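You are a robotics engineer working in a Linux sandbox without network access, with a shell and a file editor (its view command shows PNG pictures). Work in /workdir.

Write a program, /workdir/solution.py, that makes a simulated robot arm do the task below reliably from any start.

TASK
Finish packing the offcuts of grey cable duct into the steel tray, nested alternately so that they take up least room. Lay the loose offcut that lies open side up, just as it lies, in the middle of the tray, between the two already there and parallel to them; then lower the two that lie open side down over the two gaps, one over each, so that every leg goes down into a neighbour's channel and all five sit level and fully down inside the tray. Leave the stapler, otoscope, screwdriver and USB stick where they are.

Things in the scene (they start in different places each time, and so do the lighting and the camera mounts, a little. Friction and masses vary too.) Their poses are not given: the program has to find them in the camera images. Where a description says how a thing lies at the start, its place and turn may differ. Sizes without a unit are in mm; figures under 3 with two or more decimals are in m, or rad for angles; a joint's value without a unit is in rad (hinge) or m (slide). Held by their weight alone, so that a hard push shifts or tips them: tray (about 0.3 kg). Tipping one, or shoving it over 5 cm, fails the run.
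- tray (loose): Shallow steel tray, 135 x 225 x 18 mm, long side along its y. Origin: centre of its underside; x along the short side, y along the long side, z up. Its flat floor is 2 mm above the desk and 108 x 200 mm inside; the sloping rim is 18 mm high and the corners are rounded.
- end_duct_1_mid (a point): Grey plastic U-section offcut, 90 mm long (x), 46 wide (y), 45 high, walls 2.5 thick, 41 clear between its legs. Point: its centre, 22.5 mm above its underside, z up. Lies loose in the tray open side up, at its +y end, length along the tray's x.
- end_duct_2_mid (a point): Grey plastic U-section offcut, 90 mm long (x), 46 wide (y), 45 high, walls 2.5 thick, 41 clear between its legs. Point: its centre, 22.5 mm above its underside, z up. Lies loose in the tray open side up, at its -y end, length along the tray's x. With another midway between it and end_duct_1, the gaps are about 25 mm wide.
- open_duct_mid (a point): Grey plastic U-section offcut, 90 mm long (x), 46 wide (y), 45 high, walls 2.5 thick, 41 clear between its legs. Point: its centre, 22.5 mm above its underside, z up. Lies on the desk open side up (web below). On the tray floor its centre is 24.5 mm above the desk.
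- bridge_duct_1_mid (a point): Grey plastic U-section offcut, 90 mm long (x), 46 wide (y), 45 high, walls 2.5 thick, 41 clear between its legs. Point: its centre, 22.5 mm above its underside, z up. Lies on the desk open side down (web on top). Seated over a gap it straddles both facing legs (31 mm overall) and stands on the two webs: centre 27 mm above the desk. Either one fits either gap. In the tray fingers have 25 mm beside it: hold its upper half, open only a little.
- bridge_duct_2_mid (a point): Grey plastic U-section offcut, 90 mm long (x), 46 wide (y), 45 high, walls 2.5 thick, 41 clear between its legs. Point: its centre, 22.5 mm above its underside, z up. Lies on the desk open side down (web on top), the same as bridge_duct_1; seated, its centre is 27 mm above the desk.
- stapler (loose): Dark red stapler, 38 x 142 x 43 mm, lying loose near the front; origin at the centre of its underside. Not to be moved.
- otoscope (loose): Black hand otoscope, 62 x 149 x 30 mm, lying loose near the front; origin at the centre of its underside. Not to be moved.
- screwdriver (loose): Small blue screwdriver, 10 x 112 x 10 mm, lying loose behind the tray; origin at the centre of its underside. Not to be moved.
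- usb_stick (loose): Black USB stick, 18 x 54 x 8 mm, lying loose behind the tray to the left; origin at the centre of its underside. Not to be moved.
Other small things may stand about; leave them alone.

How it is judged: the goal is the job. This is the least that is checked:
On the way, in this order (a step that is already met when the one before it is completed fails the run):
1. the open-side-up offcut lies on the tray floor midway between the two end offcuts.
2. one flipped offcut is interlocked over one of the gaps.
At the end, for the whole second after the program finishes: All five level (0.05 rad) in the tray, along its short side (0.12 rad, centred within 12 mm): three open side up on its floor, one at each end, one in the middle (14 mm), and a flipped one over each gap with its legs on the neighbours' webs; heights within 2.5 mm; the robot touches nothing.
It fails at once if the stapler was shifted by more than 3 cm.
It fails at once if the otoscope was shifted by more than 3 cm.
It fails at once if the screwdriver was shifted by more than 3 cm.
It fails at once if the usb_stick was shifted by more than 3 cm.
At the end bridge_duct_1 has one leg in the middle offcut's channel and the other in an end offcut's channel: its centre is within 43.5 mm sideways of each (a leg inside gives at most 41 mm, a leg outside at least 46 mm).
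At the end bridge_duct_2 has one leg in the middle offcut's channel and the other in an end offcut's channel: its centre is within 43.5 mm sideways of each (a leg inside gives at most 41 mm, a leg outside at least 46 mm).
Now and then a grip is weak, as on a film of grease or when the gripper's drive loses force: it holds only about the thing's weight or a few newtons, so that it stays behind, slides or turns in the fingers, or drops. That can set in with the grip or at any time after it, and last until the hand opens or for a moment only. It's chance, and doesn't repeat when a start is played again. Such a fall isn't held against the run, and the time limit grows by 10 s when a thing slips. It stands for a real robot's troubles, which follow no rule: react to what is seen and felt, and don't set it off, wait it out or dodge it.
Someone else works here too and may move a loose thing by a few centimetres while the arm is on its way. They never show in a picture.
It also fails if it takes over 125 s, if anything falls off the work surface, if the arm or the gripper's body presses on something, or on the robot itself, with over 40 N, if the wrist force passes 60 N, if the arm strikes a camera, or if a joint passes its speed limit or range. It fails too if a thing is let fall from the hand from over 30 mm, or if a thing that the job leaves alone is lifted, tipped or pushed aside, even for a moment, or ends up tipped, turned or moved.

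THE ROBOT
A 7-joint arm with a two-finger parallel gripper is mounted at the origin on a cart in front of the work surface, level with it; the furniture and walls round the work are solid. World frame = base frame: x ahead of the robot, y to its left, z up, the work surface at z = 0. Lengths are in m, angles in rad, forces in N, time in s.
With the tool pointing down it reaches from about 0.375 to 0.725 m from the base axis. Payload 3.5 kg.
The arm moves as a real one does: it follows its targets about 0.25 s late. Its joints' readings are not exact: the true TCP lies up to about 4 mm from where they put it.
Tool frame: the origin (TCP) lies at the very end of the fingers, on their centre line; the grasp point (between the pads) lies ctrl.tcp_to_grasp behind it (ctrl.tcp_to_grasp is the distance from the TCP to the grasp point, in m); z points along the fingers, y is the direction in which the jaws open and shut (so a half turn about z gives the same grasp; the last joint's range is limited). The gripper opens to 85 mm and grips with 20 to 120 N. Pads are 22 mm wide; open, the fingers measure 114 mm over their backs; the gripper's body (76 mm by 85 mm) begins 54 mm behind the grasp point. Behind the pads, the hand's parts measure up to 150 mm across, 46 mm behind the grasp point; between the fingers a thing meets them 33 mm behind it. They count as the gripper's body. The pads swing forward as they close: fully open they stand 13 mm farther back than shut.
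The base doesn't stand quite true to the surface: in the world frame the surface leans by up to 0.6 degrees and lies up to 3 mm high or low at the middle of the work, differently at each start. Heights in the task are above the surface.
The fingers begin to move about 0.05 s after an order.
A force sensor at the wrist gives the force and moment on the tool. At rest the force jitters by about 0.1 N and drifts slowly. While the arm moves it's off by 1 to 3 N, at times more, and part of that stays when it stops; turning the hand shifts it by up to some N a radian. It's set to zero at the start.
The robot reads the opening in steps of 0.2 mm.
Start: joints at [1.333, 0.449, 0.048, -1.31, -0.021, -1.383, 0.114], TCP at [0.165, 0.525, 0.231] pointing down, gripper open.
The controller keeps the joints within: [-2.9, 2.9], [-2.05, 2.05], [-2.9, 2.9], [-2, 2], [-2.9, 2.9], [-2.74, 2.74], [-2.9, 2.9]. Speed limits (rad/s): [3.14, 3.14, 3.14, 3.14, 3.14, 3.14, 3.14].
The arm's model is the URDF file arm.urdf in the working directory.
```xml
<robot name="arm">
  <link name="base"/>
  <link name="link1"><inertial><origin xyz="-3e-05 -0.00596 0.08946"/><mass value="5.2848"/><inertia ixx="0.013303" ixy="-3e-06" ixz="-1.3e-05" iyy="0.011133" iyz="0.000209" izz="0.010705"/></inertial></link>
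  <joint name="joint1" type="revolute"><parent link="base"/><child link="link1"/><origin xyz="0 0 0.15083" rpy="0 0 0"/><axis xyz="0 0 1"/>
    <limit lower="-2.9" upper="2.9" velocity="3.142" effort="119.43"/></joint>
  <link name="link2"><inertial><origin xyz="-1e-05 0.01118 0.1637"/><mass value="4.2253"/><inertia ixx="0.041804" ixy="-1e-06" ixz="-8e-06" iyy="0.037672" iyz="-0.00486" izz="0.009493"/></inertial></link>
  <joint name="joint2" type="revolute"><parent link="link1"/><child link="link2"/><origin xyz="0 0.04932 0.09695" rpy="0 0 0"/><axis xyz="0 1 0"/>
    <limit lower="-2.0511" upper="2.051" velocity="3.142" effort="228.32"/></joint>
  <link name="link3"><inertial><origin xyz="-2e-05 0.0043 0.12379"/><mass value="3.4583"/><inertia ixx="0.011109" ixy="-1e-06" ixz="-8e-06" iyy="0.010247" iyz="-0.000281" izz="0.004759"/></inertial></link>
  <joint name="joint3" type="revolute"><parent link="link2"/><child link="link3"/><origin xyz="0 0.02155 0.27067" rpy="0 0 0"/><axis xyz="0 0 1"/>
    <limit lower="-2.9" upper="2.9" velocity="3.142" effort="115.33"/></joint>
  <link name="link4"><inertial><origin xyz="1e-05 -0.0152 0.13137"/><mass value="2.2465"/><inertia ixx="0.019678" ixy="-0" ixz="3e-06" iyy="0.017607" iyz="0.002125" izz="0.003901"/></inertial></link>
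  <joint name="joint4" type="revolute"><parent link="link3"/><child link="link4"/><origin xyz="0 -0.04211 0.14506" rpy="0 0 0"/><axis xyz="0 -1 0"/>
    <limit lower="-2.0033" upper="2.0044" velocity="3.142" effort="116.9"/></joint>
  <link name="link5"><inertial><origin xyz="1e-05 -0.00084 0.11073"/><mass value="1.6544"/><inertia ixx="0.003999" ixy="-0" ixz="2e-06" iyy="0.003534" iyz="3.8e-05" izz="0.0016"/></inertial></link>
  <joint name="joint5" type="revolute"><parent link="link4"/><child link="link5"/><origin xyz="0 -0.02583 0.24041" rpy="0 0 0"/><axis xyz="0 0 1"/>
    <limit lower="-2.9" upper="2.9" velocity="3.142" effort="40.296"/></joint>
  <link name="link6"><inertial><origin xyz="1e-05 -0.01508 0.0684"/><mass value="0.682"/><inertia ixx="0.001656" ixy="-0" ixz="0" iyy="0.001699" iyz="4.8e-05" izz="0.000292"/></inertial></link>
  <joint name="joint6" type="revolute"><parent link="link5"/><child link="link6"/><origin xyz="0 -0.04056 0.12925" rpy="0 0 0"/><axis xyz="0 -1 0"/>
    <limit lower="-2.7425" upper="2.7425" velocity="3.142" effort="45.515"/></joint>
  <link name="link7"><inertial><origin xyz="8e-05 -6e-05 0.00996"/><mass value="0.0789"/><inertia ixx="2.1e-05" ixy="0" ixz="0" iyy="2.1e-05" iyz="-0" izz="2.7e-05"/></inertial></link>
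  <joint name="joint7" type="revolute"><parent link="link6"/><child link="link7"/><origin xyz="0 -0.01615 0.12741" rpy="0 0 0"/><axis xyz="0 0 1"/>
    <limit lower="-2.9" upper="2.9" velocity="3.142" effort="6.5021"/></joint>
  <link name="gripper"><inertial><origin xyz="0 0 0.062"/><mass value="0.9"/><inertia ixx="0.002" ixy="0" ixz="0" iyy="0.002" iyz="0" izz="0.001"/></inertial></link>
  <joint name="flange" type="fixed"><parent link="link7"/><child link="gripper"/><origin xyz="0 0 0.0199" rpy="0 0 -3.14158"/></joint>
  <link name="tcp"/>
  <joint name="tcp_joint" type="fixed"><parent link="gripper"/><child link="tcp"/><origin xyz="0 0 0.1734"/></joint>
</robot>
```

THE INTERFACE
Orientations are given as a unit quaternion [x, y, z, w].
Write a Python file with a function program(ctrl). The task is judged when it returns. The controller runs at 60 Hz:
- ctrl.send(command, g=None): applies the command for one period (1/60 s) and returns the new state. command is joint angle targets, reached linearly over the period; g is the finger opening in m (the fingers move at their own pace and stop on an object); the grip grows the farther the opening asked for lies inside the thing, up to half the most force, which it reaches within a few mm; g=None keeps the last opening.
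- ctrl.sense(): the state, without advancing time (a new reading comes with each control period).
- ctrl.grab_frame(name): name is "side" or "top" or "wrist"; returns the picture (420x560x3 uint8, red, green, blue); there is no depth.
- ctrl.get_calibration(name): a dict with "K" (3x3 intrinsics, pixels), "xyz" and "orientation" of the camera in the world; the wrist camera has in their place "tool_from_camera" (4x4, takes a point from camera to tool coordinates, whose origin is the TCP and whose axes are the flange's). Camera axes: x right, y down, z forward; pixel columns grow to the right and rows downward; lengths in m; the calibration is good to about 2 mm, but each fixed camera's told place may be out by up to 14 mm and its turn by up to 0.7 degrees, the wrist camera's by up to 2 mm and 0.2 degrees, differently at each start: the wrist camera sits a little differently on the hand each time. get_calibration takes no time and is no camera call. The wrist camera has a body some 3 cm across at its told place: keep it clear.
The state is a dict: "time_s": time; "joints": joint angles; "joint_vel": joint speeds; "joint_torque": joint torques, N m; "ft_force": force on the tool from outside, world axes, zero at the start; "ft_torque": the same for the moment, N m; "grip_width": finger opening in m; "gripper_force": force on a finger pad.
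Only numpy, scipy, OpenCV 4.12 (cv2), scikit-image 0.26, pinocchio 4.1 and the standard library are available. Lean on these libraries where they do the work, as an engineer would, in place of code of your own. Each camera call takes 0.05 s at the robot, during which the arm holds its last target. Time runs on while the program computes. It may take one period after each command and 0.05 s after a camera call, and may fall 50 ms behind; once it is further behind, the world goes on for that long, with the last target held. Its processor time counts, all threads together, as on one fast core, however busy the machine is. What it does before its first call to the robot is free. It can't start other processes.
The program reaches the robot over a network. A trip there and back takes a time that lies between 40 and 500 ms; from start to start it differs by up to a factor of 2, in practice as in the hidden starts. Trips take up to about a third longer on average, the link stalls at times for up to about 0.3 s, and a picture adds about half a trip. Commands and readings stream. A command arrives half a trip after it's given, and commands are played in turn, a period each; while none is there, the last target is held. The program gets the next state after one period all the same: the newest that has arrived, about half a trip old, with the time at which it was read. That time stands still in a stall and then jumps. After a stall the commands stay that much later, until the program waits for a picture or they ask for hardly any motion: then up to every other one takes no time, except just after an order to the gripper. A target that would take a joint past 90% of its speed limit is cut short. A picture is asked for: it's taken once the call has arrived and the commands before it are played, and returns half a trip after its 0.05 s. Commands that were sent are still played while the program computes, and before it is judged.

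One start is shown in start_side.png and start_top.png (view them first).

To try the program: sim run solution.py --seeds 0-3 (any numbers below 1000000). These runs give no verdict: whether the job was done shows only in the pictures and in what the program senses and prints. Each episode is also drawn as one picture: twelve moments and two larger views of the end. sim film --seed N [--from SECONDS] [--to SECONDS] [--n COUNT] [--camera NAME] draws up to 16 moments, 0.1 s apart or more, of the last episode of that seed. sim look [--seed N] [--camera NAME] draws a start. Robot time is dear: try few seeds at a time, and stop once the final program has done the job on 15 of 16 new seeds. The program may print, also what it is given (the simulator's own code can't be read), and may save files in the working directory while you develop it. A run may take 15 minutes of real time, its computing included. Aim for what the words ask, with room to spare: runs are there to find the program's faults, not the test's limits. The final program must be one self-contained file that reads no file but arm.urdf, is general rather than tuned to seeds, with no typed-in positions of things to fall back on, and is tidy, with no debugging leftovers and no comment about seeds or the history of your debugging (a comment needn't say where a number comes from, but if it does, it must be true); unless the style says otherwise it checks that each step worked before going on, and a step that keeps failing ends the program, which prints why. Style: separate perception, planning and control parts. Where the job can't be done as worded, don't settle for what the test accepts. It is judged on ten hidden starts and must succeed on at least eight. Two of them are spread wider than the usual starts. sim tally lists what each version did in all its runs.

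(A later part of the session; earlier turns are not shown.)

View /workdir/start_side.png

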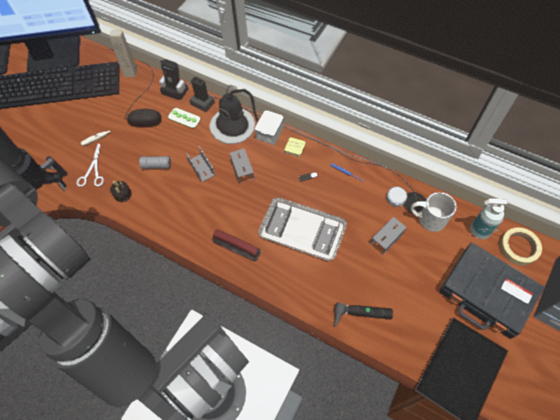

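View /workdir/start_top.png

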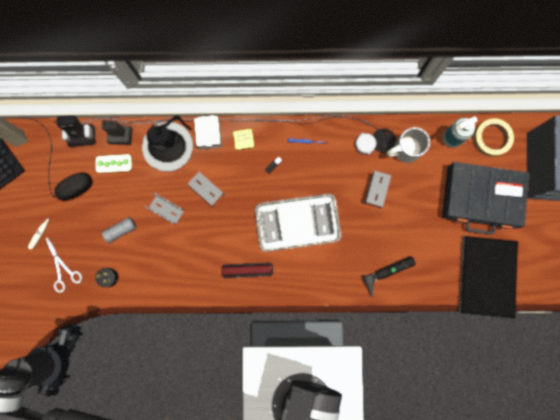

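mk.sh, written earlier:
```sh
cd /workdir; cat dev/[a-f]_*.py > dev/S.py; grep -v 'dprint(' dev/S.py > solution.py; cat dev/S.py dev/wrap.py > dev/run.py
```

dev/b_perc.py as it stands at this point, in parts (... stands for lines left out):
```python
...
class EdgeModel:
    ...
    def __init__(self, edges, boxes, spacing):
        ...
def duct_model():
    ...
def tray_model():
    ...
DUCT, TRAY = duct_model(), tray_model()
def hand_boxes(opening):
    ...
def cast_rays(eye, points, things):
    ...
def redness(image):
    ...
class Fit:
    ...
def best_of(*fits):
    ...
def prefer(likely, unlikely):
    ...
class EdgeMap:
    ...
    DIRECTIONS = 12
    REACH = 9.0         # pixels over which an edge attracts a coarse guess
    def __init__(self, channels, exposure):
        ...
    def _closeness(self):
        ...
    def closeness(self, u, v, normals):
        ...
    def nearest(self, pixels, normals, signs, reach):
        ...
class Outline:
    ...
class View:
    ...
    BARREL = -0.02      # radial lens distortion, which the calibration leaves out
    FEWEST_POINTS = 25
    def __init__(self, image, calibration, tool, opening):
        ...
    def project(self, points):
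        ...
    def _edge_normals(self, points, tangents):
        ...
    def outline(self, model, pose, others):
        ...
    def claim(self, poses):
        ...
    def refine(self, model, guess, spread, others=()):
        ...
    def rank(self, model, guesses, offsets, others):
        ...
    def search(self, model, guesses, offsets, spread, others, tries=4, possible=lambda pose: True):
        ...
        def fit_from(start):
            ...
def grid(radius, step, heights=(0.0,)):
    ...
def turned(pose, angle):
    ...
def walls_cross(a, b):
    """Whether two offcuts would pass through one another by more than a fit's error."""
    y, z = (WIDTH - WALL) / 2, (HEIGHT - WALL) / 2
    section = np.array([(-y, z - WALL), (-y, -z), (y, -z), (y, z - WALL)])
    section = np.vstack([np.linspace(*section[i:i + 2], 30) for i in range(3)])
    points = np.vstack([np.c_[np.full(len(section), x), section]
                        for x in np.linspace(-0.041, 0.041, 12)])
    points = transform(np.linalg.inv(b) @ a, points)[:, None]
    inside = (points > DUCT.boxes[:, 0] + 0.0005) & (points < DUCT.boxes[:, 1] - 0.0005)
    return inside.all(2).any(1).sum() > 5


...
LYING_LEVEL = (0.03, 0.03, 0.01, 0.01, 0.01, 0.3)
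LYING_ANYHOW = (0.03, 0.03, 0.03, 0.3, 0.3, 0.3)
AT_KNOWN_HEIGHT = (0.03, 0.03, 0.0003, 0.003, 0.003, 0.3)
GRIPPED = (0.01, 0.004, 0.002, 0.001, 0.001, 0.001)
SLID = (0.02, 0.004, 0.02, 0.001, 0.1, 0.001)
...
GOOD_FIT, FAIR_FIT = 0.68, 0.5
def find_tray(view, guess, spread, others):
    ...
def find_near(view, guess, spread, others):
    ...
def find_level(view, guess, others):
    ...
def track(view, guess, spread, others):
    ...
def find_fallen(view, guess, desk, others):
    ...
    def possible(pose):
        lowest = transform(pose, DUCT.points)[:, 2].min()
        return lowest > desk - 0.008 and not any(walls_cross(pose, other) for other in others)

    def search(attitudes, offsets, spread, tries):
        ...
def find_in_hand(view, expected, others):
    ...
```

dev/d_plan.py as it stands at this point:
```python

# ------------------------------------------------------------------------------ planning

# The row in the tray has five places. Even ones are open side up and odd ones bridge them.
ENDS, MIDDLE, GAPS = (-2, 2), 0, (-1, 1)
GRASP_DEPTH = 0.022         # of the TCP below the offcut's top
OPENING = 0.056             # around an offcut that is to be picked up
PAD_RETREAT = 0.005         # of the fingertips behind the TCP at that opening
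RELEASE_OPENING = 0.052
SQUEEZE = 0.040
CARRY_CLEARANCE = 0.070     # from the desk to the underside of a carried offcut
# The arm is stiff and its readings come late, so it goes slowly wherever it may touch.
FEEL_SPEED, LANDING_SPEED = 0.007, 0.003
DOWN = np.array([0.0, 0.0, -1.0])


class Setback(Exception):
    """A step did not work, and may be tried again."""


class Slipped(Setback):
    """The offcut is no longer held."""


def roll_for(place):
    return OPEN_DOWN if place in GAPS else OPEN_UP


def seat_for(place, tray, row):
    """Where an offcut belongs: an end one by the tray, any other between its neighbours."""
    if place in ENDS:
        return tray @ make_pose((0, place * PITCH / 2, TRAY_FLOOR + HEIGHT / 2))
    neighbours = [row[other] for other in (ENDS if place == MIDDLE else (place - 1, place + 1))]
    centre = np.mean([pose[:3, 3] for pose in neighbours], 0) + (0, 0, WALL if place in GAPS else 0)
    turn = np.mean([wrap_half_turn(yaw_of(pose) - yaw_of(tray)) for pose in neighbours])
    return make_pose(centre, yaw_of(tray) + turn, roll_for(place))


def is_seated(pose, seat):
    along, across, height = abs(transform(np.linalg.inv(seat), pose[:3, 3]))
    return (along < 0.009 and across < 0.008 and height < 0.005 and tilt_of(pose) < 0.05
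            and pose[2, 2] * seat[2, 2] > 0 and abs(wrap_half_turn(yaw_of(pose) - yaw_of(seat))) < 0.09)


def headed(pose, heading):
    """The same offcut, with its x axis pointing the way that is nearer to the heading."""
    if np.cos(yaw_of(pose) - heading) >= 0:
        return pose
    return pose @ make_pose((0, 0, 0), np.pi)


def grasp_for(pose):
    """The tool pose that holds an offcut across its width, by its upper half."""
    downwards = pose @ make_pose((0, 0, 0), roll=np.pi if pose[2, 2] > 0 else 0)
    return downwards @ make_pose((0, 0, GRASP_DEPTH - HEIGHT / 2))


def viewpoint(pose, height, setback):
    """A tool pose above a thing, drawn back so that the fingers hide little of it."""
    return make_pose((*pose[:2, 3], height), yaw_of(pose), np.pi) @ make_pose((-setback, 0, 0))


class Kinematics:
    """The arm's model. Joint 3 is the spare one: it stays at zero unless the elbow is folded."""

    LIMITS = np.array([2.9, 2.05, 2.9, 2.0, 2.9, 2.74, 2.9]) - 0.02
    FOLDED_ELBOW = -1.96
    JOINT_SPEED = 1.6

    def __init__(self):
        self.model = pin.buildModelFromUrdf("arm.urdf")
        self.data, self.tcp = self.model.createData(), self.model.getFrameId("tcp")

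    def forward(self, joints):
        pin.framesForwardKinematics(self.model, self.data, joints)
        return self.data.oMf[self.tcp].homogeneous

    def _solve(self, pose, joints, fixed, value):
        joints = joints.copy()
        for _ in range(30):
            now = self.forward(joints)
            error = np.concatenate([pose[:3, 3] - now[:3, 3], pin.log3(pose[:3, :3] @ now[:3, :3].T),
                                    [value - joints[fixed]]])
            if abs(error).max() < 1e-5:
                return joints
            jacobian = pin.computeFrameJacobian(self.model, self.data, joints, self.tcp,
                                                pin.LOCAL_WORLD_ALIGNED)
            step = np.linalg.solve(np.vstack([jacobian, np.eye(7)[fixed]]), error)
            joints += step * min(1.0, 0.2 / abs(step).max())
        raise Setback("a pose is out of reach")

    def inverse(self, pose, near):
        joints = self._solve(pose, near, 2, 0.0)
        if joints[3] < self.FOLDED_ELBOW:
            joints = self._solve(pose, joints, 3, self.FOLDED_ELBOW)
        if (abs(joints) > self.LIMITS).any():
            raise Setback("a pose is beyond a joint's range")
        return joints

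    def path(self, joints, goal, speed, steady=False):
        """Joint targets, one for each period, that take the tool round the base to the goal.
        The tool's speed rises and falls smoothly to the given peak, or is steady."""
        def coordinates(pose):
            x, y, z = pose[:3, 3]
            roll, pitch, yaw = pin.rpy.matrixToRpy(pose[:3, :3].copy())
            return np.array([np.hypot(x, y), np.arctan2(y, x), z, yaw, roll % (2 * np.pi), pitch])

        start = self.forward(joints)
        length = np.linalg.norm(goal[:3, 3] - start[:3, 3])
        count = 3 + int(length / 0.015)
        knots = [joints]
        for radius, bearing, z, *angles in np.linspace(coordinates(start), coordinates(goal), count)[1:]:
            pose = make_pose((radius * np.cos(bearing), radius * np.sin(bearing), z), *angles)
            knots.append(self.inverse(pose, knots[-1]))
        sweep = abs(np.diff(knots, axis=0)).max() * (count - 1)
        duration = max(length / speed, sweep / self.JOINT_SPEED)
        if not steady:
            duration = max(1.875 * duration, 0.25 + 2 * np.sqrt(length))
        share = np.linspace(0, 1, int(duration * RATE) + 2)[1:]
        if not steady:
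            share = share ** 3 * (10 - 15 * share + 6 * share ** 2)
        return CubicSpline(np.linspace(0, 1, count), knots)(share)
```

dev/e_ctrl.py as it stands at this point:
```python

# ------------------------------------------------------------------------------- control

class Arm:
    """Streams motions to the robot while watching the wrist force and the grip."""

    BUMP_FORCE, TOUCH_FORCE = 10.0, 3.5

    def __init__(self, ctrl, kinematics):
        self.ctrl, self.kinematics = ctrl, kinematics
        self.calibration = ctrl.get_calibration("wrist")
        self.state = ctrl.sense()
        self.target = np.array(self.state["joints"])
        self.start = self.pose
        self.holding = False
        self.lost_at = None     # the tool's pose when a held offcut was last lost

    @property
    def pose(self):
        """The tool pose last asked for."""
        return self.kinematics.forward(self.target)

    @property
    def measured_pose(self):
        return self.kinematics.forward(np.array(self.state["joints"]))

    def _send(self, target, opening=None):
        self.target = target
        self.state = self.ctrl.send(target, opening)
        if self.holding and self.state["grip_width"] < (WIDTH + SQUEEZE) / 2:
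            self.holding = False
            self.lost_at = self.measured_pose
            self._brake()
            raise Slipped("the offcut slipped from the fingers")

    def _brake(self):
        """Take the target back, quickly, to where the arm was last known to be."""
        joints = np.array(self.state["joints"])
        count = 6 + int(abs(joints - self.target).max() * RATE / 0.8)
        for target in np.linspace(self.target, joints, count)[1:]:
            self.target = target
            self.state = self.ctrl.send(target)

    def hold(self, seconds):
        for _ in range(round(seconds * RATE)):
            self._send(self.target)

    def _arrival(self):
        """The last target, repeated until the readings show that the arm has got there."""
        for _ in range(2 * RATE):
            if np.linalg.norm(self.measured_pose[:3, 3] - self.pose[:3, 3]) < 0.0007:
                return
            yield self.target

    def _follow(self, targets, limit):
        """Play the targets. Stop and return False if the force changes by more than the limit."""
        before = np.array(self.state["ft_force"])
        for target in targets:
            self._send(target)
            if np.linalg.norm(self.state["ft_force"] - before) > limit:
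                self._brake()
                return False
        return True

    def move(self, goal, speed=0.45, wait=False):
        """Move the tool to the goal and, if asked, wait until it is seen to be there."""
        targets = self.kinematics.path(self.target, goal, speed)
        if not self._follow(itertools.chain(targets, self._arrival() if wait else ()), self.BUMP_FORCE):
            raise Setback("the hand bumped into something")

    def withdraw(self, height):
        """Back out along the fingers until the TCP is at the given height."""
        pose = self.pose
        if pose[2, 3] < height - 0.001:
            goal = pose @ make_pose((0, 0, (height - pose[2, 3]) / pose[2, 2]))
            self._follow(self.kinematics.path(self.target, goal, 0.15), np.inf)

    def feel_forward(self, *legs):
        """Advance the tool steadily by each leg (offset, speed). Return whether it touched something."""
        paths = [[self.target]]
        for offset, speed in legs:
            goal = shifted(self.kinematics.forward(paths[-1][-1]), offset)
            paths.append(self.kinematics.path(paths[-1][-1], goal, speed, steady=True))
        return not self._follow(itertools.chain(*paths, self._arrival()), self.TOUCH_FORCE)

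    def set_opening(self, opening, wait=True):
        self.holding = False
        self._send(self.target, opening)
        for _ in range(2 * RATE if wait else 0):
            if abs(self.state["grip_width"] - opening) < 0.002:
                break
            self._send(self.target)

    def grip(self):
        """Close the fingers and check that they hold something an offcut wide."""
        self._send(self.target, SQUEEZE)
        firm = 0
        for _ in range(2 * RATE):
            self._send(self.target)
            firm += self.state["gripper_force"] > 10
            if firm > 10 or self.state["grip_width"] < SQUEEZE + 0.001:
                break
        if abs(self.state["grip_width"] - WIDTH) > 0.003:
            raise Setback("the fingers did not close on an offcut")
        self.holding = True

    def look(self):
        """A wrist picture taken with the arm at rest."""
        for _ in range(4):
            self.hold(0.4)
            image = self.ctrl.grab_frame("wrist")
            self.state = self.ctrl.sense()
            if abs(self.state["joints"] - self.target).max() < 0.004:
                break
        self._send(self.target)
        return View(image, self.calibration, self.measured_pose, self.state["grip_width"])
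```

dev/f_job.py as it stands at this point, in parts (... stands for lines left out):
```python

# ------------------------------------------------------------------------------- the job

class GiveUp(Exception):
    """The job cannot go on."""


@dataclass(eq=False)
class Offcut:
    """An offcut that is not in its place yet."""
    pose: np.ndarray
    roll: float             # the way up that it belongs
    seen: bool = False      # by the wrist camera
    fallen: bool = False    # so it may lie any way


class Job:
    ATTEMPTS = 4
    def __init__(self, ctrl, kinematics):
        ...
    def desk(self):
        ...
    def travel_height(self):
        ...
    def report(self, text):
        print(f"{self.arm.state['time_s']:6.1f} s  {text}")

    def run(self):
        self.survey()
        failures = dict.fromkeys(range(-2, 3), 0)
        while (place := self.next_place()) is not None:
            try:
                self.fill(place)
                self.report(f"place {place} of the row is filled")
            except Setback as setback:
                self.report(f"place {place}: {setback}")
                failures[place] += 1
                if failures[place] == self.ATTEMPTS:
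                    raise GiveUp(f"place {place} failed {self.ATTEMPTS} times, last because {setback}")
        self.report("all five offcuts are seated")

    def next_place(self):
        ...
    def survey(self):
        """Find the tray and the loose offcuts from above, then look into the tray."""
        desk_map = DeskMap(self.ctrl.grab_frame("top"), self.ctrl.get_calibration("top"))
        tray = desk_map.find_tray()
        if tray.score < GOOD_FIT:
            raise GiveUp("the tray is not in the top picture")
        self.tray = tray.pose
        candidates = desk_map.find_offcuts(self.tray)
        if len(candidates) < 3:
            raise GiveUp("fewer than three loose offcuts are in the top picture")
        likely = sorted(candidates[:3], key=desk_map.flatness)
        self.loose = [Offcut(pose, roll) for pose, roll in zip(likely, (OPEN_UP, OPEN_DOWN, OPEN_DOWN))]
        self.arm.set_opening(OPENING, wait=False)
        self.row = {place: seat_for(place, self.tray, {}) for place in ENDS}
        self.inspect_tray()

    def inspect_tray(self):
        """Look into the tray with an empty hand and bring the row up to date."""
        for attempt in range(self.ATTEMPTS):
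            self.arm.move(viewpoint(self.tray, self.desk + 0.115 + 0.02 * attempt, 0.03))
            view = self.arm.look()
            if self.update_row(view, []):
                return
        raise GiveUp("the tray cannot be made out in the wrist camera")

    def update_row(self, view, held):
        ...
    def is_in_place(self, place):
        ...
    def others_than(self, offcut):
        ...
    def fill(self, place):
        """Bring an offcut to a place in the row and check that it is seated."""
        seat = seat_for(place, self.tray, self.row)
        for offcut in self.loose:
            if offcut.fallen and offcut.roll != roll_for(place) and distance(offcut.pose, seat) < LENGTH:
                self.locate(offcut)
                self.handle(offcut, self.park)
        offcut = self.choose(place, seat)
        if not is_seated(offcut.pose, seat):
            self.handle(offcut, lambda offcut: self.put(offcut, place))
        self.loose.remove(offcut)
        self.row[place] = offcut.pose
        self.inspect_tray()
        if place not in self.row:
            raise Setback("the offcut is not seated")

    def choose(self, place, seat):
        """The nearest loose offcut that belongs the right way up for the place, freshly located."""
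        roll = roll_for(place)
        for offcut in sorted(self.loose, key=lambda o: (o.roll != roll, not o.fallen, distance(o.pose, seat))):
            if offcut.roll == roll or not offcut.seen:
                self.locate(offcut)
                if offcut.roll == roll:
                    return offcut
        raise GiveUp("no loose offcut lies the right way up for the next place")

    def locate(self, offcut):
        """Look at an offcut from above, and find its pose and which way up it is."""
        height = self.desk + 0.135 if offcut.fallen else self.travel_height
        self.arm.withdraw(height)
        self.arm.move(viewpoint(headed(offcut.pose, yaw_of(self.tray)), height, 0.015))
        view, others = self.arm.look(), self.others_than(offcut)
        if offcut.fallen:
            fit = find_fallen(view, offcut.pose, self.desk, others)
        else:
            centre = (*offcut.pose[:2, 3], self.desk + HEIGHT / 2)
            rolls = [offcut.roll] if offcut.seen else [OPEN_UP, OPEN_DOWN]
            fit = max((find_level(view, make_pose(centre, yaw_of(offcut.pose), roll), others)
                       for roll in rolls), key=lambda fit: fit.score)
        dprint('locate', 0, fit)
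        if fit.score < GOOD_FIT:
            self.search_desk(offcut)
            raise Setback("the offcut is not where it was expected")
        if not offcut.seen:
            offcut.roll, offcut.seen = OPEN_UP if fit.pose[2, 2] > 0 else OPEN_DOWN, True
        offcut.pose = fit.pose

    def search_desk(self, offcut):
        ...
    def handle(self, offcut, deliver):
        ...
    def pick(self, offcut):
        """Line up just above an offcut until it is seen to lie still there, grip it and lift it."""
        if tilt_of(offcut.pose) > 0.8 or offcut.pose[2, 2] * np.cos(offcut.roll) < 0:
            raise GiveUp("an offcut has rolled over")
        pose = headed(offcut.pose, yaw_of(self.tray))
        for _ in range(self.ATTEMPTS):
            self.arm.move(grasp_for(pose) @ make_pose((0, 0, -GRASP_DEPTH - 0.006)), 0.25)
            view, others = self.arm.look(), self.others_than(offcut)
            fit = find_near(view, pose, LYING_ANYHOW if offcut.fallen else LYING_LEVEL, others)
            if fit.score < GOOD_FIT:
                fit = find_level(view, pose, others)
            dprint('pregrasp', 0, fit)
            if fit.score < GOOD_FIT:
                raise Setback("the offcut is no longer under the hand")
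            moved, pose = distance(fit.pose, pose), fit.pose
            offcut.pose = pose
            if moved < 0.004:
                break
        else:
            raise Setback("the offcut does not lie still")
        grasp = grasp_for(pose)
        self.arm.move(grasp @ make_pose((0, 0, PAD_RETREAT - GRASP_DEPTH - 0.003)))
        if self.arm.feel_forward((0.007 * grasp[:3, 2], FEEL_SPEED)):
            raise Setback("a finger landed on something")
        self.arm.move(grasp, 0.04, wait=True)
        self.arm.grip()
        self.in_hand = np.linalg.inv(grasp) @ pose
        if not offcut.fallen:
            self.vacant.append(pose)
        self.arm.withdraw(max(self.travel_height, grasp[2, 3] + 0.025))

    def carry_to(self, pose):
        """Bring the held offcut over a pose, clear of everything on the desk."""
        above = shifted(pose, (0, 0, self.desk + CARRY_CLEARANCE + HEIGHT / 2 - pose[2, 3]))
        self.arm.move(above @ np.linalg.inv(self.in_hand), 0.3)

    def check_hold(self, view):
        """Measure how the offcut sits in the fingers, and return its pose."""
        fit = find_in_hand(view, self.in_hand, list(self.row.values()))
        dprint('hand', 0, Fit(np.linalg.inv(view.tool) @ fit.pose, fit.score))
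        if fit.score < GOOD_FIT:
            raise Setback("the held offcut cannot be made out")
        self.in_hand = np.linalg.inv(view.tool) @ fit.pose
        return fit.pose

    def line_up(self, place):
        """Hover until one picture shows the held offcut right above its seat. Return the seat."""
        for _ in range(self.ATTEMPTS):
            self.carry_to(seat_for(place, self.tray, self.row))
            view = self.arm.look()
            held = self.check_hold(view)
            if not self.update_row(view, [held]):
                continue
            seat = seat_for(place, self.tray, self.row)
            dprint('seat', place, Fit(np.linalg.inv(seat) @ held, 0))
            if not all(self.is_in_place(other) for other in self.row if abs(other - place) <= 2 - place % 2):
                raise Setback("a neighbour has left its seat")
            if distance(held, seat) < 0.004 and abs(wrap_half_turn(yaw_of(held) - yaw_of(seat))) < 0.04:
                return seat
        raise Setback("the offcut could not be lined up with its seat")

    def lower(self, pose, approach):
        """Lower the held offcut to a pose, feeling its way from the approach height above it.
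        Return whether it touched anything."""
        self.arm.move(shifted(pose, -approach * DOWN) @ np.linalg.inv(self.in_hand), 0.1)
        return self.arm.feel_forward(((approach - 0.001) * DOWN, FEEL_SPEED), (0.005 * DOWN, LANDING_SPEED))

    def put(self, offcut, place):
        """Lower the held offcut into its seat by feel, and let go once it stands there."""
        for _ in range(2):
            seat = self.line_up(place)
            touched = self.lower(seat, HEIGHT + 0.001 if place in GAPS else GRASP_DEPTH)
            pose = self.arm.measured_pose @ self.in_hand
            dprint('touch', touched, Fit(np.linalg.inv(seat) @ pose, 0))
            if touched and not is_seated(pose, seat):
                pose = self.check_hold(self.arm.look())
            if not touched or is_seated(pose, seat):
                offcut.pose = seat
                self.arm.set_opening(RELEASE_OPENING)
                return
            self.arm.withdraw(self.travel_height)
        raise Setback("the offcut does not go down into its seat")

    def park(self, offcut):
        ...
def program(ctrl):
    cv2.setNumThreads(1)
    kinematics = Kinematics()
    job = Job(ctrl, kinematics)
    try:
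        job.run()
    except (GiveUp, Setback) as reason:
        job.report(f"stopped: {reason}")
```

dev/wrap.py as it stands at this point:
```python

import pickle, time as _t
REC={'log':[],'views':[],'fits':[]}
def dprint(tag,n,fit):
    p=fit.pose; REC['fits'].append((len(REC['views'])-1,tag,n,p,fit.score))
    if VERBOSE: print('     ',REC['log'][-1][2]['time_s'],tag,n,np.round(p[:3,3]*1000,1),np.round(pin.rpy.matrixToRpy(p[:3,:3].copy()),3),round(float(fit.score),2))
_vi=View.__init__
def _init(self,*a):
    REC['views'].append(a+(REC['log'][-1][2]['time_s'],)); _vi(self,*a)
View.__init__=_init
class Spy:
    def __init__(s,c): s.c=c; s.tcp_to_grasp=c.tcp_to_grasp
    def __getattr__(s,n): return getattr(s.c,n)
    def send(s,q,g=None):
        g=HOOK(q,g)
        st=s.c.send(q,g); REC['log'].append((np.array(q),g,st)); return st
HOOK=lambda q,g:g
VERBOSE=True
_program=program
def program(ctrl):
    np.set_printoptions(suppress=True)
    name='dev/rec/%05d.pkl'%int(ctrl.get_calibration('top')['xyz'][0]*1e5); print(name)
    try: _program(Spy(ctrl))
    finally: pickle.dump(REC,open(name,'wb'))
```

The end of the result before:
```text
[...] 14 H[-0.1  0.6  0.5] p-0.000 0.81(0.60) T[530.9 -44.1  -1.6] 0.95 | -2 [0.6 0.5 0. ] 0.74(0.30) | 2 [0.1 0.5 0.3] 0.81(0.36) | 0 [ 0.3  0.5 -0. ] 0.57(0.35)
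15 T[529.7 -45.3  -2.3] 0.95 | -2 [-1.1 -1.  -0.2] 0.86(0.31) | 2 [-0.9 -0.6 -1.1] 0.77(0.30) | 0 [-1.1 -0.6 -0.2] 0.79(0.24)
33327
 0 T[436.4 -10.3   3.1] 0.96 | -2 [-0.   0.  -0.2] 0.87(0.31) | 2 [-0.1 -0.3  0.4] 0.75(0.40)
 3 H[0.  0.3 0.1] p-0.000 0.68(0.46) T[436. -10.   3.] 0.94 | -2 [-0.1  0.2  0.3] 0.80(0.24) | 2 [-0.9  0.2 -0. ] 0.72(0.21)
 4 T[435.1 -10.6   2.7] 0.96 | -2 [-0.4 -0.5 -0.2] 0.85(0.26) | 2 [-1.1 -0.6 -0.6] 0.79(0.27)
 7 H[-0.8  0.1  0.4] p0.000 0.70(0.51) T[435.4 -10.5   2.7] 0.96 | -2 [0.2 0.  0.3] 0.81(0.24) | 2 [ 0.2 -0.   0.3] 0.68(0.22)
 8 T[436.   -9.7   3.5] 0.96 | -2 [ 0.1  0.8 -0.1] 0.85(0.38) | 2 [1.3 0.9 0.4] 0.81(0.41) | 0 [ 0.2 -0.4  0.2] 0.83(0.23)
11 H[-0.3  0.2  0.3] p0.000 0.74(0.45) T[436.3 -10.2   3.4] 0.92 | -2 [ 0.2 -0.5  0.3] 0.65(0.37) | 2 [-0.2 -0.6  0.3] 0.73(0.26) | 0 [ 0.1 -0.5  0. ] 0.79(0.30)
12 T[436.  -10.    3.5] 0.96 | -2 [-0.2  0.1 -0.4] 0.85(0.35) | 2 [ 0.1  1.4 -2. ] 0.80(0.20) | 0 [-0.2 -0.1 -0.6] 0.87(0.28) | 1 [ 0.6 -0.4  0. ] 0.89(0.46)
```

```bash
cd /workdir; python - <<'E'
s=open('dev/b_perc.py').read()
s=s.replace("desk - 0.008","desk - 0.010")
s=s.replace('''    points = transform(np.linalg.inv(b) @ a, points)[:, None]
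    inside = (points > DUCT.boxes[:, 0] + 0.0005) & (points < DUCT.boxes[:, 1] - 0.0005)
    return inside.all(2).any(1).sum() > 5
''','''    points = transform(np.linalg.inv(b) @ a, points)[:, None]
    inside = (points > DUCT.boxes[:, 0] + 0.0005) & (points < DUCT.boxes[:, 1] - 0.0005)
    return inside.all(2).any(1).sum() > 5
''')
open('dev/b_perc.py','w').write(s)

s=open('dev/d_plan.py').read()
s=s.replace("def is_seated(pose, seat):","def is_seated(pose, seat, height_tolerance=0.004):").replace("height < 0.005 and","height < height_tolerance and")
a=s.index("def grasp_for");b=s.index("def viewpoint")
s=s[:a]+'''def has_room(place, row):
    """Whether the neighbours of a place lie so that an offcut, and the fingers, can go in."""
    if place in ENDS:
        return True
    a, b = (row[other] for other in (ENDS if place == MIDDLE else (place - 1, place + 1)))
    spacing = abs(transform(np.linalg.inv(a), b[:3, 3])[1])
    parallel = abs(wrap_half_turn(yaw_of(a) - yaw_of(b))) < 0.15
    return parallel and (spacing > 2 * PITCH - 0.010 if place == MIDDLE else spacing < PITCH + 0.007)


@dataclass
class Grasp:
    tool: np.ndarray
    opening: float
    depth: float


def finger_clearance(grasp, others):
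    """The least distance from the fingers, on their way in, to the other offcuts."""
    points = np.vstack([transform(np.linalg.inv(grasp.tool) @ other, DUCT.points) for other in others]
                       + [np.ones((1, 3))])
    beside = abs(abs(points[:, 1]) - (grasp.opening + FINGER_THICKNESS) / 2) - FINGER_THICKNESS / 2
    return np.max([abs(points[:, 0]) - FINGER_WIDTH / 2, beside, points[:, 2] + PAD_RETREAT], 0).min()


def plan_grasp(pose, others):
    """A grasp across an offcut's width by its upper half: in the middle if the fingers have
    room there, else narrower, shallower or nearer one end."""
    downwards = pose @ make_pose((0, 0, 0), roll=np.pi if pose[2, 2] > 0 else 0)
    grasps = [Grasp(downwards @ make_pose((along, 0, depth - HEIGHT / 2)), opening, depth)
              for along in (0, -0.015, 0.015, -0.03, 0.03) for depth in (GRASP_DEPTH, 0.015)
              for opening in (OPENING, 0.051)]
    return max(grasps, key=lambda grasp: min(finger_clearance(grasp, others), 0.002))


'''+s[b:]
s=s.replace("GRASP_DEPTH = 0.022 ","FINGER_WIDTH, FINGER_THICKNESS = 0.022, 0.0145\nGRASP_DEPTH = 0.022 ")
open('dev/d_plan.py','w').write(s)

s=open('dev/e_ctrl.py').read()
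s=s.replace('''            self._brake()
            raise Slipped''','''            self.ctrl.send(target, RELEASE_OPENING)
            if self.lost_at[2, 3] > self.pose[2, 3]:
                self._brake()
            raise Slipped''')
s=s.replace("BUMP_FORCE, TOUCH_FORCE = 10.0, 3.5","BUMP_FORCE, TOUCH_FORCE, FIRM_GRIP = 10.0, 3.5, 35.0")
s=s.replace('''    def _send(''','''    @property
    def grip_is_firm(self):
        return self.state["gripper_force"] > self.FIRM_GRIP

    def _send(''',1)
a=s.index("    def hold(");b=s.index("    def _follow")
s=s[:a]+'''    def _arrival(self):
        """The last target, repeated until the readings show that the arm has got there."""
        for _ in range(2 * RATE):
            if (np.linalg.norm(self.measured_pose[:3, 3] - self.pose[:3, 3]) < 0.0007
                    and abs(self.state["joints"] - self.target).max() < 0.004):
                return
            yield self.target

'''+s[b:]
a=s.index("        for _ in range(4):\n            self.hold");b=s.index("        return View(")
s=s[:a]+'''        for target in self._arrival():
            self._send(target)
        image = self.ctrl.grab_frame("wrist")
        self._send(self.target)
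'''+s[b:]
s=s.replace('''    def withdraw(self, height):''','''    def withdraw(self, height, wait=False):''').replace('''            self._follow(self.kinematics.path(self.target, goal, 0.15), np.inf)
''','''            targets = self.kinematics.path(self.target, goal, 0.15)
            self._follow(itertools.chain(targets, self._arrival() if wait else ()), np.inf)
''')
s=s.replace('''firm += self.state["gripper_force"] > 10''','''firm += self.state["gripper_force"] > 2''').replace("firm = 0","pressed = 0").replace("firm +=","pressed +=").replace("if firm > 10","if pressed > 10")
open('dev/e_ctrl.py','w').write(s)
E
cat > dev/f_job.py <<'E'

# ------------------------------------------------------------------------------- the job

class GiveUp(Exception):
    """The job cannot go on."""


@dataclass(eq=False)
class Offcut:
    """An offcut that is not in its place yet."""
    pose: np.ndarray
    roll: float             # the way up that it belongs
    seen: bool = False      # by the wrist camera
    fallen: bool = False    # so it may lie any way


class Job:
    ATTEMPTS = 5

    def __init__(self, ctrl, kinematics):
        self.ctrl, self.arm = ctrl, Arm(ctrl, kinematics)
        self.tray = None
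        self.row = {}           # place in the tray -> pose of the offcut there
        self.loose = []
        self.spots = []         # where offcuts have lain freely on the desk
        self.in_hand = None     # pose of the gripped offcut in the tool frame

    @property
    def desk(self):
        return self.tray[2, 3]

    @property
    def travel_height(self):
        return self.desk + CARRY_CLEARANCE + HEIGHT - GRASP_DEPTH

    def report(self, text):
        print(f"{self.arm.state['time_s']:6.1f} s  {text}")

    def others_than(self, offcut):
        return list(self.row.values()) + [o.pose for o in self.loose if o.seen and o is not offcut]

    def run(self):
        self.survey()
        failures = dict.fromkeys((*ENDS, MIDDLE, *GAPS), 0)
        while (place := self.next_place()) is not None:
            try:
                self.fill(place)
                self.report(f"place {place} of the row is filled")
            except Setback as setback:
                self.report(f"place {place}: {setback}")
                failures[place] += 1
                if self.arm.holding or failures[place] == self.ATTEMPTS:
                    raise GiveUp(f"place {place} cannot be filled: {setback}") from setback
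        self.report("all five offcuts are seated")

    def next_place(self):
        """The ends and the middle come first, then the gap that is nearer to a flipped offcut."""
        flipped = [offcut.pose for offcut in self.loose if offcut.roll == OPEN_DOWN]
        nearest = min(flipped, key=lambda pose: distance(pose, self.tray), default=self.tray)
        gaps = sorted(GAPS, key=lambda gap: distance(nearest, self.tray @ make_pose((0, gap * PITCH, 0))))
        return next((place for place in (*ENDS, MIDDLE, *gaps) if place not in self.row), None)

    def fill(self, place):
        """Bring an offcut to a place in the row and check that it is seated."""
        seat = seat_for(place, self.tray, self.row)
        for offcut in self.loose:
            if offcut.fallen and offcut.roll != roll_for(place) and distance(offcut.pose, seat) < LENGTH:
                self.locate(offcut)
                self.handle(offcut, self.park)
        offcut = self.choose(place, seat)
        if not is_seated(offcut.pose, seat):
            self.handle(offcut, lambda held: self.put(held, place))
        self.loose.remove(offcut)
        self.row[place] = offcut.pose
        self.inspect_tray()
        if place not in self.row:
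            raise Setback("the offcut is not seated")

    # Looking

    def map_desk(self):
        return DeskMap(self.ctrl.grab_frame("top"), self.ctrl.get_calibration("top"))

    def survey(self):
        """Find the tray and the loose offcuts from above, then look into the tray."""
        desk_map = self.map_desk()
        tray = desk_map.find_tray()
        if tray.score < GOOD_FIT:
            raise GiveUp("the tray is not in the top picture")
        self.tray = tray.pose
        found = sorted(desk_map.find_offcuts(self.tray)[:3], key=desk_map.flatness)
        if len(found) < 3:
            raise GiveUp("fewer than three loose offcuts are in the top picture")
        self.loose = [Offcut(pose, roll) for pose, roll in zip(found, (OPEN_UP, OPEN_DOWN, OPEN_DOWN))]
        self.row = {place: seat_for(place, self.tray, {}) for place in ENDS}
        self.arm.set_opening(OPENING, wait=False)
        self.inspect_tray()

    def inspect_tray(self):
        """Look into the tray with an empty hand. Offcuts that are out of place become loose."""
        for height in (0.115, 0.135, 0.155):
            self.arm.move(viewpoint(self.tray, self.desk + height, 0.03))
            missing = self.update_row(self.arm.look())
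            if missing is not None:
                break
        else:
            raise GiveUp("the tray cannot be made out in the wrist camera")
        for place in (*ENDS, MIDDLE, *GAPS):
            if place in self.row and not self.is_covered(place):
                if place in missing or not self.is_in_place(place):
                    self.loose.append(Offcut(self.row.pop(place), roll_for(place), seen=True, fallen=True))

    def update_row(self, view, held=None):
        """Fit the tray and the offcuts in it. Return the places whose offcut was not found, or
        None if the tray was not."""
        in_the_way = [] if held is None else [held]
        spread = LYING_LEVEL if held is None else AT_KNOWN_HEIGHT
        tray = find_tray(view, self.tray, spread, in_the_way + list(self.row.values()))
        dprint('tray', 0, tray)
        if tray.score < GOOD_FIT:
            return None
        motion = shifted(tray.pose, (self.desk - tray.pose[2, 3]) * -DOWN) @ np.linalg.inv(self.tray)
        self.row = {place: motion @ pose for place, pose in self.row.items()}
        self.tray = tray.pose
        missing = []
        for place, guess in self.row.items():
            others = in_the_way + [pose for other, pose in self.row.items() if other != place]
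            if self.is_covered(place):
                fit = find_near(view, guess, AT_KNOWN_HEIGHT, others)
                pose = fit.pose if fit.score > FAIR_FIT else None
            else:
                pose = track(view, guess, spread if place in ENDS else AT_KNOWN_HEIGHT, others)
            if pose is None:
                missing.append(place)
            else:
                self.row[place] = pose
                dprint('row', place, view.refine(DUCT, pose, AT_KNOWN_HEIGHT, others))
        return missing

    def is_covered(self, place):
        return place not in GAPS and (place - 1 in self.row or place + 1 in self.row)

    def is_in_place(self, place):
        if any(other not in self.row for other in neighbours_of(place)):
            return True
        seat = seat_for(place, self.tray, self.row)
        return is_seated(self.row[place], seat, height_tolerance=0.008 if place in ENDS else 0.004)

    def choose(self, place, seat):
        """The nearest loose offcut that belongs the right way up for the place, freshly located."""
        roll = roll_for(place)
        for offcut in sorted(self.loose, key=lambda o: (o.roll != roll, not o.fallen, distance(o.pose, seat))):
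            if offcut.roll == roll or not offcut.seen:
                self.locate(offcut, seat)
                if offcut.roll == roll:
                    return offcut
        raise GiveUp("no loose offcut lies the right way up for the next place")

    def locate(self, offcut, seat=None):
        """Look at an offcut from above, and find its pose and which way up it is."""
        height = self.desk + 0.135 if offcut.fallen else self.travel_height
        self.arm.withdraw(height)
        self.arm.move(viewpoint(headed(offcut.pose, yaw_of(self.tray)), height, 0.015))
        view, others = self.arm.look(), self.others_than(offcut)
        if offcut.fallen:
            fit = Fit(seat, 0.0)
            if seat is not None and distance(seat, offcut.pose) < WIDTH:
                fit = find_near(view, seat, AT_KNOWN_HEIGHT, others)
                dprint('inseat', 0, fit)
            if fit.score < 0.75:
                fit = prefer(fit, find_fallen(view, offcut.pose, self.desk, others))
        else:
            centre = (*offcut.pose[:2, 3], self.desk + HEIGHT / 2)
            fit = best_of(*(find_level(view, make_pose(centre, yaw_of(offcut.pose), roll), others)
                            for roll in ([offcut.roll] if offcut.seen else [OPEN_UP, OPEN_DOWN])))
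        dprint('locate', 0, fit)
        if fit.score < (GOOD_FIT + FAIR_FIT) / 2:
            self.search_desk(offcut)
            raise Setback("the offcut is not where it was expected")
        if not offcut.seen:
            offcut.roll, offcut.seen = OPEN_UP if fit.pose[2, 2] > 0 else OPEN_DOWN, True
        offcut.pose = fit.pose

    def search_desk(self, offcut):
        """Move out of the top camera's way and take the likeliest unclaimed offcut for a lost one."""
        self.arm.move(self.arm.start, wait=True)
        claimed = [other.pose for other in self.loose if other is not offcut]
        for pose in self.map_desk().find_offcuts(self.tray):
            if all(distance(pose, other) > WIDTH for other in claimed):
                offcut.pose = make_pose(pose[:3, 3], yaw_of(pose), offcut.roll)
                break
        offcut.fallen = offcut.seen

    # Handling

    def handle(self, offcut, deliver):
        """Pick an offcut up and deliver it. If that fails, set it down again or note where it fell."""
        try:
            try:
                self.pick(offcut)
                deliver(offcut)
            except Setback:
                if self.arm.holding:
                    self.park(offcut)
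                raise
        except Slipped:
            offcut.pose, offcut.fallen = self.arm.lost_at @ self.in_hand, True
            raise
        finally:
            if not self.arm.holding:
                self.arm.set_opening(RELEASE_OPENING)
                self.arm.withdraw(self.travel_height)
                self.arm.set_opening(OPENING, wait=False)

    def pick(self, offcut):
        """Line up just above an offcut until it is seen to lie still there, grip it and lift it."""
        if tilt_of(offcut.pose) > 0.8 or offcut.pose[2, 2] * np.cos(offcut.roll) < 0:
            raise GiveUp("an offcut has rolled over")
        offcut.pose, others = headed(offcut.pose, yaw_of(self.tray)), self.others_than(offcut)
        spread = LYING_ANYHOW if tilt_of(offcut.pose) > 0.03 else LYING_LEVEL
        for _ in range(self.ATTEMPTS):
            grasp, before = plan_grasp(offcut.pose, others), offcut.pose
            self.arm.move(grasp.tool @ make_pose((0, 0, -grasp.depth - 0.006)), 0.25)
            pose = track(self.arm.look(), before, spread, others)
            if pose is None:
                offcut.fallen = True
                raise Setback("the offcut is no longer under the hand")
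            offcut.pose = pose
            dprint('pregrasp', 0, Fit(pose, 0))
            if distance(pose, before) < 0.004:
                break
        else:
            raise Setback("the offcut does not lie still")
        if not offcut.fallen:
            self.spots.append(offcut.pose)
        grasp = plan_grasp(offcut.pose, others)
        self.arm.set_opening(grasp.opening)
        self.arm.move(grasp.tool @ make_pose((0, 0, PAD_RETREAT - grasp.depth - 0.003)))
        cramped = finger_clearance(grasp, others) < 0.002 or offcut.fallen
        if self.arm.feel_forward(((grasp.depth - 0.002 if cramped else 0.007) * grasp.tool[:3, 2], FEEL_SPEED)):
            raise Setback("a finger landed on something")
        self.arm.move(grasp.tool, 0.04, wait=True)
        self.arm.grip()
        self.in_hand = np.linalg.inv(grasp.tool) @ offcut.pose
        self.arm.withdraw(max(self.travel_height, grasp.tool[2, 3] + 0.035), wait=True)
        if not self.arm.grip_is_firm:
            raise Setback("the grip is weak")

    def carry_to(self, pose):
        """Bring the held offcut over a pose, clear of everything on the desk."""
        above = shifted(pose, (0, 0, self.desk + CARRY_CLEARANCE + HEIGHT / 2 - pose[2, 3]))
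        self.arm.move(above @ np.linalg.inv(self.in_hand), 0.3)

    def check_hold(self, view):
        """Measure how the offcut sits in the fingers, and return its pose."""
        fit = find_in_hand(view, self.in_hand, list(self.row.values()))
        dprint('hand', 0, Fit(np.linalg.inv(view.tool) @ fit.pose, fit.score))
        if fit.score < FAIR_FIT:
            raise Setback("the held offcut cannot be made out")
        self.in_hand = np.linalg.inv(view.tool) @ fit.pose
        return fit.pose

    def line_up(self, place):
        """Hover until one picture shows the held offcut right above its seat. Return the seat."""
        for _ in range(self.ATTEMPTS):
            self.carry_to(seat_for(place, self.tray, self.row))
            view = self.arm.look()
            held = self.check_hold(view)
            missing = self.update_row(view, held)
            if missing is None or any(other in missing for other in neighbours_of(place)):
                continue
            if not has_room(place, self.row):
                raise Setback("a neighbour has left its seat")
            seat = seat_for(place, self.tray, self.row)
            dprint('seat', place, Fit(np.linalg.inv(seat) @ held, 0))
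            if distance(held, seat) < 0.0025 and abs(wrap_half_turn(yaw_of(held) - yaw_of(seat))) < 0.03:
                return seat
        raise Setback("the offcut could not be lined up with its seat")

    def lower(self, pose, approach):
        """Lower the held offcut to a pose, feeling its way from the approach height above it.
        Return whether it touched anything."""
        self.arm.move(shifted(pose, -approach * DOWN) @ np.linalg.inv(self.in_hand), 0.1)
        return self.arm.feel_forward(((approach - 0.001) * DOWN, FEEL_SPEED), (0.005 * DOWN, LANDING_SPEED))

    def put(self, offcut, place):
        """Lower the held offcut into its seat by feel, and let go once it stands there."""
        for _ in range(2):
            seat = self.line_up(place)
            touched = self.lower(seat, HEIGHT + 0.001 if place in GAPS else GRASP_DEPTH)
            pose = self.arm.measured_pose @ self.in_hand
            dprint('touch', touched, Fit(np.linalg.inv(seat) @ pose, 0))
            if touched and not is_seated(pose, seat):
                pose = self.check_hold(self.arm.look())
            if not touched or is_seated(pose, seat):
                offcut.pose = seat
                self.arm.set_opening(RELEASE_OPENING)
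                return
            self.arm.withdraw(self.travel_height)
        raise Setback("the offcut does not go down into its seat")

    def park(self, offcut):
        """Set the held offcut down on the nearest free spot of the desk, or else where it came from."""
        free = [spot for spot in self.spots
                if all(distance(spot, other) > 0.06 for other in self.others_than(offcut))]
        spot = min(free, key=lambda spot: distance(spot, self.arm.pose), default=offcut.pose)
        spot = headed(make_pose(spot[:3, 3], yaw_of(spot), offcut.roll), yaw_of(self.tray))
        from_tray = distance(self.arm.pose, self.tray) < TRAY_LENGTH / 2
        self.arm.withdraw(self.travel_height)
        self.carry_to(spot)
        self.lower(spot, GRASP_DEPTH)
        self.arm.set_opening(RELEASE_OPENING)
        offcut.pose, offcut.fallen = spot, not free
        if from_tray:
            self.arm.withdraw(self.travel_height)
            self.inspect_tray()


def program(ctrl):
    cv2.setNumThreads(1)
    job = Job(ctrl, Kinematics())
    try:
        job.run()
    except (GiveUp, Setback) as reason:
        job.report(f"stopped: {reason}")
E
python - <<'E'
s=open('/workdir/dev/d_plan.py').read()
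s=s.replace("def seat_for(",'''def neighbours_of(place):
    """The places between which a place lies."""
    return () if place in ENDS else ENDS if place == MIDDLE else (place - 1, place + 1)


def seat_for(''').replace("(ENDS if place == MIDDLE else (place - 1, place + 1))","neighbours_of(place)")
open('/workdir/dev/d_plan.py','w').write(s)
E
sed -i "s/if VERBOSE: print/if VERBOSE and tag not in('row','tray','track'): print/" dev/wrap.py
sh dev/mk.sh; sim run dev/run.py --seeds 11,20,7,15
```

```text
seed 11: ran (79.01 s, 4.08 s of it while the program computed)
  peaks (forces smoothed over 0.04 s; joint_speed as a share of its limit): {'wrist_N': 16.51, 'joint_speed': 0.5}
  printed:
    dev/rec/30283.pkl
          7.175 locate 0 [494.8 161.3  17.4] [-0.004 -0.    -0.375] 0.87
          9.4917 pregrasp 0 [494.4 162.6  17.7] [-0.002 -0.001 -0.376] 0.0
          17.625 hand 0 [-0.1  0.7  1.1] [-3.142 -0.     0.   ] 0.79
          17.625 seat 0 [ 0.2 -0.6 69.5] [ 0.     0.    -0.001] 0.0
          22.8083 touch True [-0.  -0.  -0.1] [-0.  0. -0.] 0.0
      25.9 s  place 0 of the row is filled
          28.7083 locate 0 [529.1 269.3  17.5] [3.142 0.001 0.744] 0.93
          30.8417 pregrasp 0 [528.3 271.1  17.4] [3.141 0.003 0.744] 0.0
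          39.4333 hand 0 [-0.1  0.7  1.2] [-0. -0. -0.] 0.81
          39.4333 seat 1 [  0.4   0.7 -66.6] [ 0.    -0.     0.004] 0.0
          48.0667 touch True [0.1 0.1 0.4] [-0.  0.  0.] 0.0
      51.3 s  place 1 of the row is filled
          55.0 locate 0 [ 422.8 -334.4   19.3] [-3.141  0.001  1.074] 0.93
          57.1833 pregrasp 0 [ 422.7 -334.2   18.7] [3.141 0.003 1.072] 0.0
          65.9083 hand 0 [-0.2  0.7  1. ] [ 0.  0. -0.] 0.8
          65.9083 seat -1 [  0.    1.8 -67.6] [ 0.    -0.     0.002] 0.0
          74.075 touch True [ 0.1  0.  -0.5] [-0.  0. -0.] 0.0
      77.2 s  place -1 of the row is filled
      77.2 s  all five offcuts are seated
seed 20: ran (90.16 s, 4.65 s of it while the program computed)
  peaks (forces smoothed over 0.04 s; joint_speed as a share of its limit): {'wrist_N': 23.64, 'joint_speed': 0.48}; upsets: ['open_duct was moved 26 mm at 2.9 s']
  printed:
    dev/rec/33327.pkl
          7.8 locate 0 [541.1 151.9  23.3] [ 0.001 -0.002 -1.03 ] 0.87
          9.85 pregrasp 0 [540.8 152.   22.3] [ 0.002 -0.004 -1.031] 0.0
      15.2 s  place 0: the offcut slipped from the fingers
          17.4583 locate 0 [538.6 150.7  23.4] [ 0.    -0.    -1.031] 0.93
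          19.7917 pregrasp 0 [538.6 150.8  22.3] [ 0.001 -0.001 -1.033] 0.0
          29.1 hand 0 [-0.6  0.2  1.1] [-3.142  0.    -0.   ] 0.71
          29.1 seat 0 [-0.3 -0.2 71. ] [0.    0.    0.001] 0.0
          34.425 touch True [ 0.3 -0.1  0.3] [-0.    -0.001 -0.003] 0.0
      37.7 s  place 0 of the row is filled
          40.575 locate 0 [389.1 284.4  21.4] [ 3.14  -0.001  0.026] 0.91
          42.8167 pregrasp 0 [389.5 283.8  20.8] [3.139 0.001 0.022] 0.0
          51.125 hand 0 [-0.1  0.2  0.9] [-0. -0.  0.] 0.75
          51.125 seat 1 [  0.4   0.1 -68.1] [ 0.    -0.     0.002] 0.0
          59.5167 touch True [ 0.   0.1 -0.2] [-0. -0.  0.] 0.0
      62.7 s  place 1 of the row is filled
          65.4167 locate 0 [ 465.2 -287.8   24.7] [ 3.142 -0.    -0.924] 0.89
          67.4333 pregrasp 0 [ 465.1 -287.8   24.6] [ 3.141 -0.001 -0.924] 0.0
          75.5333 hand 0 [0.1 0.3 0.7] [-0. -0.  0.] 0.79
          75.5333 seat -1 [ -0.6   2.3 -64.4] [ 0.    -0.     0.005] 0.0
          85.1833 touch True [0.  0.1 3. ] [-0. -0.  0.] 0.0
      88.2 s  place -1 of the row is filled
      88.2 s  all five offcuts are seated
seed 7: ran (101.18 s, 4.4 s of it while the program computed)
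  peaks (forces smoothed over 0.04 s; joint_speed as a share of its limit): {'wrist_N': 16.17, 'joint_speed': 0.48}
  printed:
    dev/rec/32364.pkl
          8.45 locate 0 [344.9 367.2  25.4] [ 0.006 -0.001 -0.041] 0.86
          10.9917 pregrasp 0 [344.7 367.5  24.8] [ 0.008 -0.002 -0.042] 0.0
          21.2667 hand 0 [ 0.2 -0.3  0.6] [-3.142 -0.     0.   ] 0.75
          21.2667 seat 0 [ 0.2 -1.3 69.4] [ 0.    -0.     0.001] 0.0
          26.375 touch True [-0.  -0.   0.5] [-0.  0. -0.] 0.0
      29.7 s  place 0 of the row is filled
          32.7583 locate 0 [ 513.1 -244.5   20.5] [-3.136 -0.002  0.677] 0.91
          35.15 pregrasp 0 [ 513.2 -243.7   20.1] [-3.136 -0.001  0.679] 0.0
          43.3583 hand 0 [-0.1 -0.5  0.8] [-0.  0. -0.] 0.81
          43.3583 seat -1 [  0.3  -0.2 -67.7] [-0.     0.     0.006] 0.0
          51.8 touch True [ 0.1 -0.  -0.6] [ 0.  0. -0.] 0.0
      55.5 s  place -1 of the row is filled
          58.7333 locate 0 [617.3 290.2  25. ] [-3.141  0.     0.141] 0.92
          61.1 pregrasp 0 [617.2 290.3  24.8] [-3.141  0.002  0.14 ] 0.0
      74.4 s  place 1: the grip is weak
          76.1 locate 0 [617.2 290.4  25. ] [-3.141 -0.     0.143] 0.91
          78.2083 pregrasp 0 [617.1 290.4  24.7] [-3.141  0.001  0.142] 0.0
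          87.4583 hand 0 [ 0.1 -0.4  0.8] [ 0. -0. -0.] 0.81
          87.4583 seat 1 [  0.4  -0.4 -66.2] [-0.     0.    -0.001] 0.0
          96.0917 touch True [0.1 0.1 0.2] [-0.  0. -0.] 0.0
      99.3 s  place 1 of the row is filled
      99.3 s  all five offcuts are seated
seed 15: ran (78.7 s, 4.08 s of it while the program computed)
  peaks (forces smoothed over 0.04 s; joint_speed as a share of its limit): {'wrist_N': 18.46, 'joint_speed': 0.47}
  printed:
    dev/rec/31728.pkl
          7.3333 locate 0 [ 503.2 -161.1   18.8] [ 0.008  0.001 -0.191] 0.87
          9.5583 pregrasp 0 [ 503.4 -161.    18.5] [ 0.014  0.001 -0.192] 0.0
          18.3083 hand 0 [ 0.1 -1.5  0.7] [-3.142 -0.     0.   ] 0.76
          18.3083 seat 0 [ 0.2  1.3 70.4] [0.    0.    0.002] 0.0
          23.1583 touch True [ 0.  -0.1  1.6] [-0.  0. -0.] 0.0
      26.2 s  place 0 of the row is filled
          29.1583 locate 0 [643.6 167.7  21.1] [-3.141  0.    -1.42 ] 0.92
          31.3167 pregrasp 0 [643.4 168.9  20.9] [ 3.141  0.004 -1.419] 0.0
          39.575 hand 0 [ 1.  -1.5  1. ] [ 0. -0. -0.] 0.74
          39.575 seat 1 [  1.2  -1.4 -66.8] [-0.    -0.    -0.003] 0.0
          47.7917 touch True [ 0.1 -0.  -0.6] [ 0.  0. -0.] 0.0
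      50.9 s  place 1 of the row is filled
          53.3667 locate 0 [514.2 312.8  21.7] [-3.141  0.001 -0.239] 0.94
          55.5833 pregrasp 0 [514.2 312.9  21.7] [-3.141  0.003 -0.239] 0.0
          63.5083 hand 0 [ 0.4 -1.6  1. ] [-0. -0.  0.] 0.74
          63.5083 seat -1 [ -0.3  -2.7 -67.8] [-0.    -0.     0.005] 0.0
          65.1083 hand 0 [ 0.4 -1.6  1.2] [-0. -0.  0.] 0.79
          65.1083 seat -1 [  0.4   1.2 -68.2] [0.    0.    0.002] 0.0
          73.2083 touch True [ 0.1 -0.1 -0.8] [ 0.  0. -0.] 0.0
      76.8 s  place -1 of the row is filled
      76.8 s  all five offcuts are seated
seed 7 drawn, picture: /workdir/pics/film_12_7.png
seed 11 drawn, picture: /workdir/pics/film_12_11.png
seed 15 drawn, picture: /workdir/pics/film_12_15.png
seed 20 drawn, picture: /workdir/pics/film_12_20.png
4 run
```

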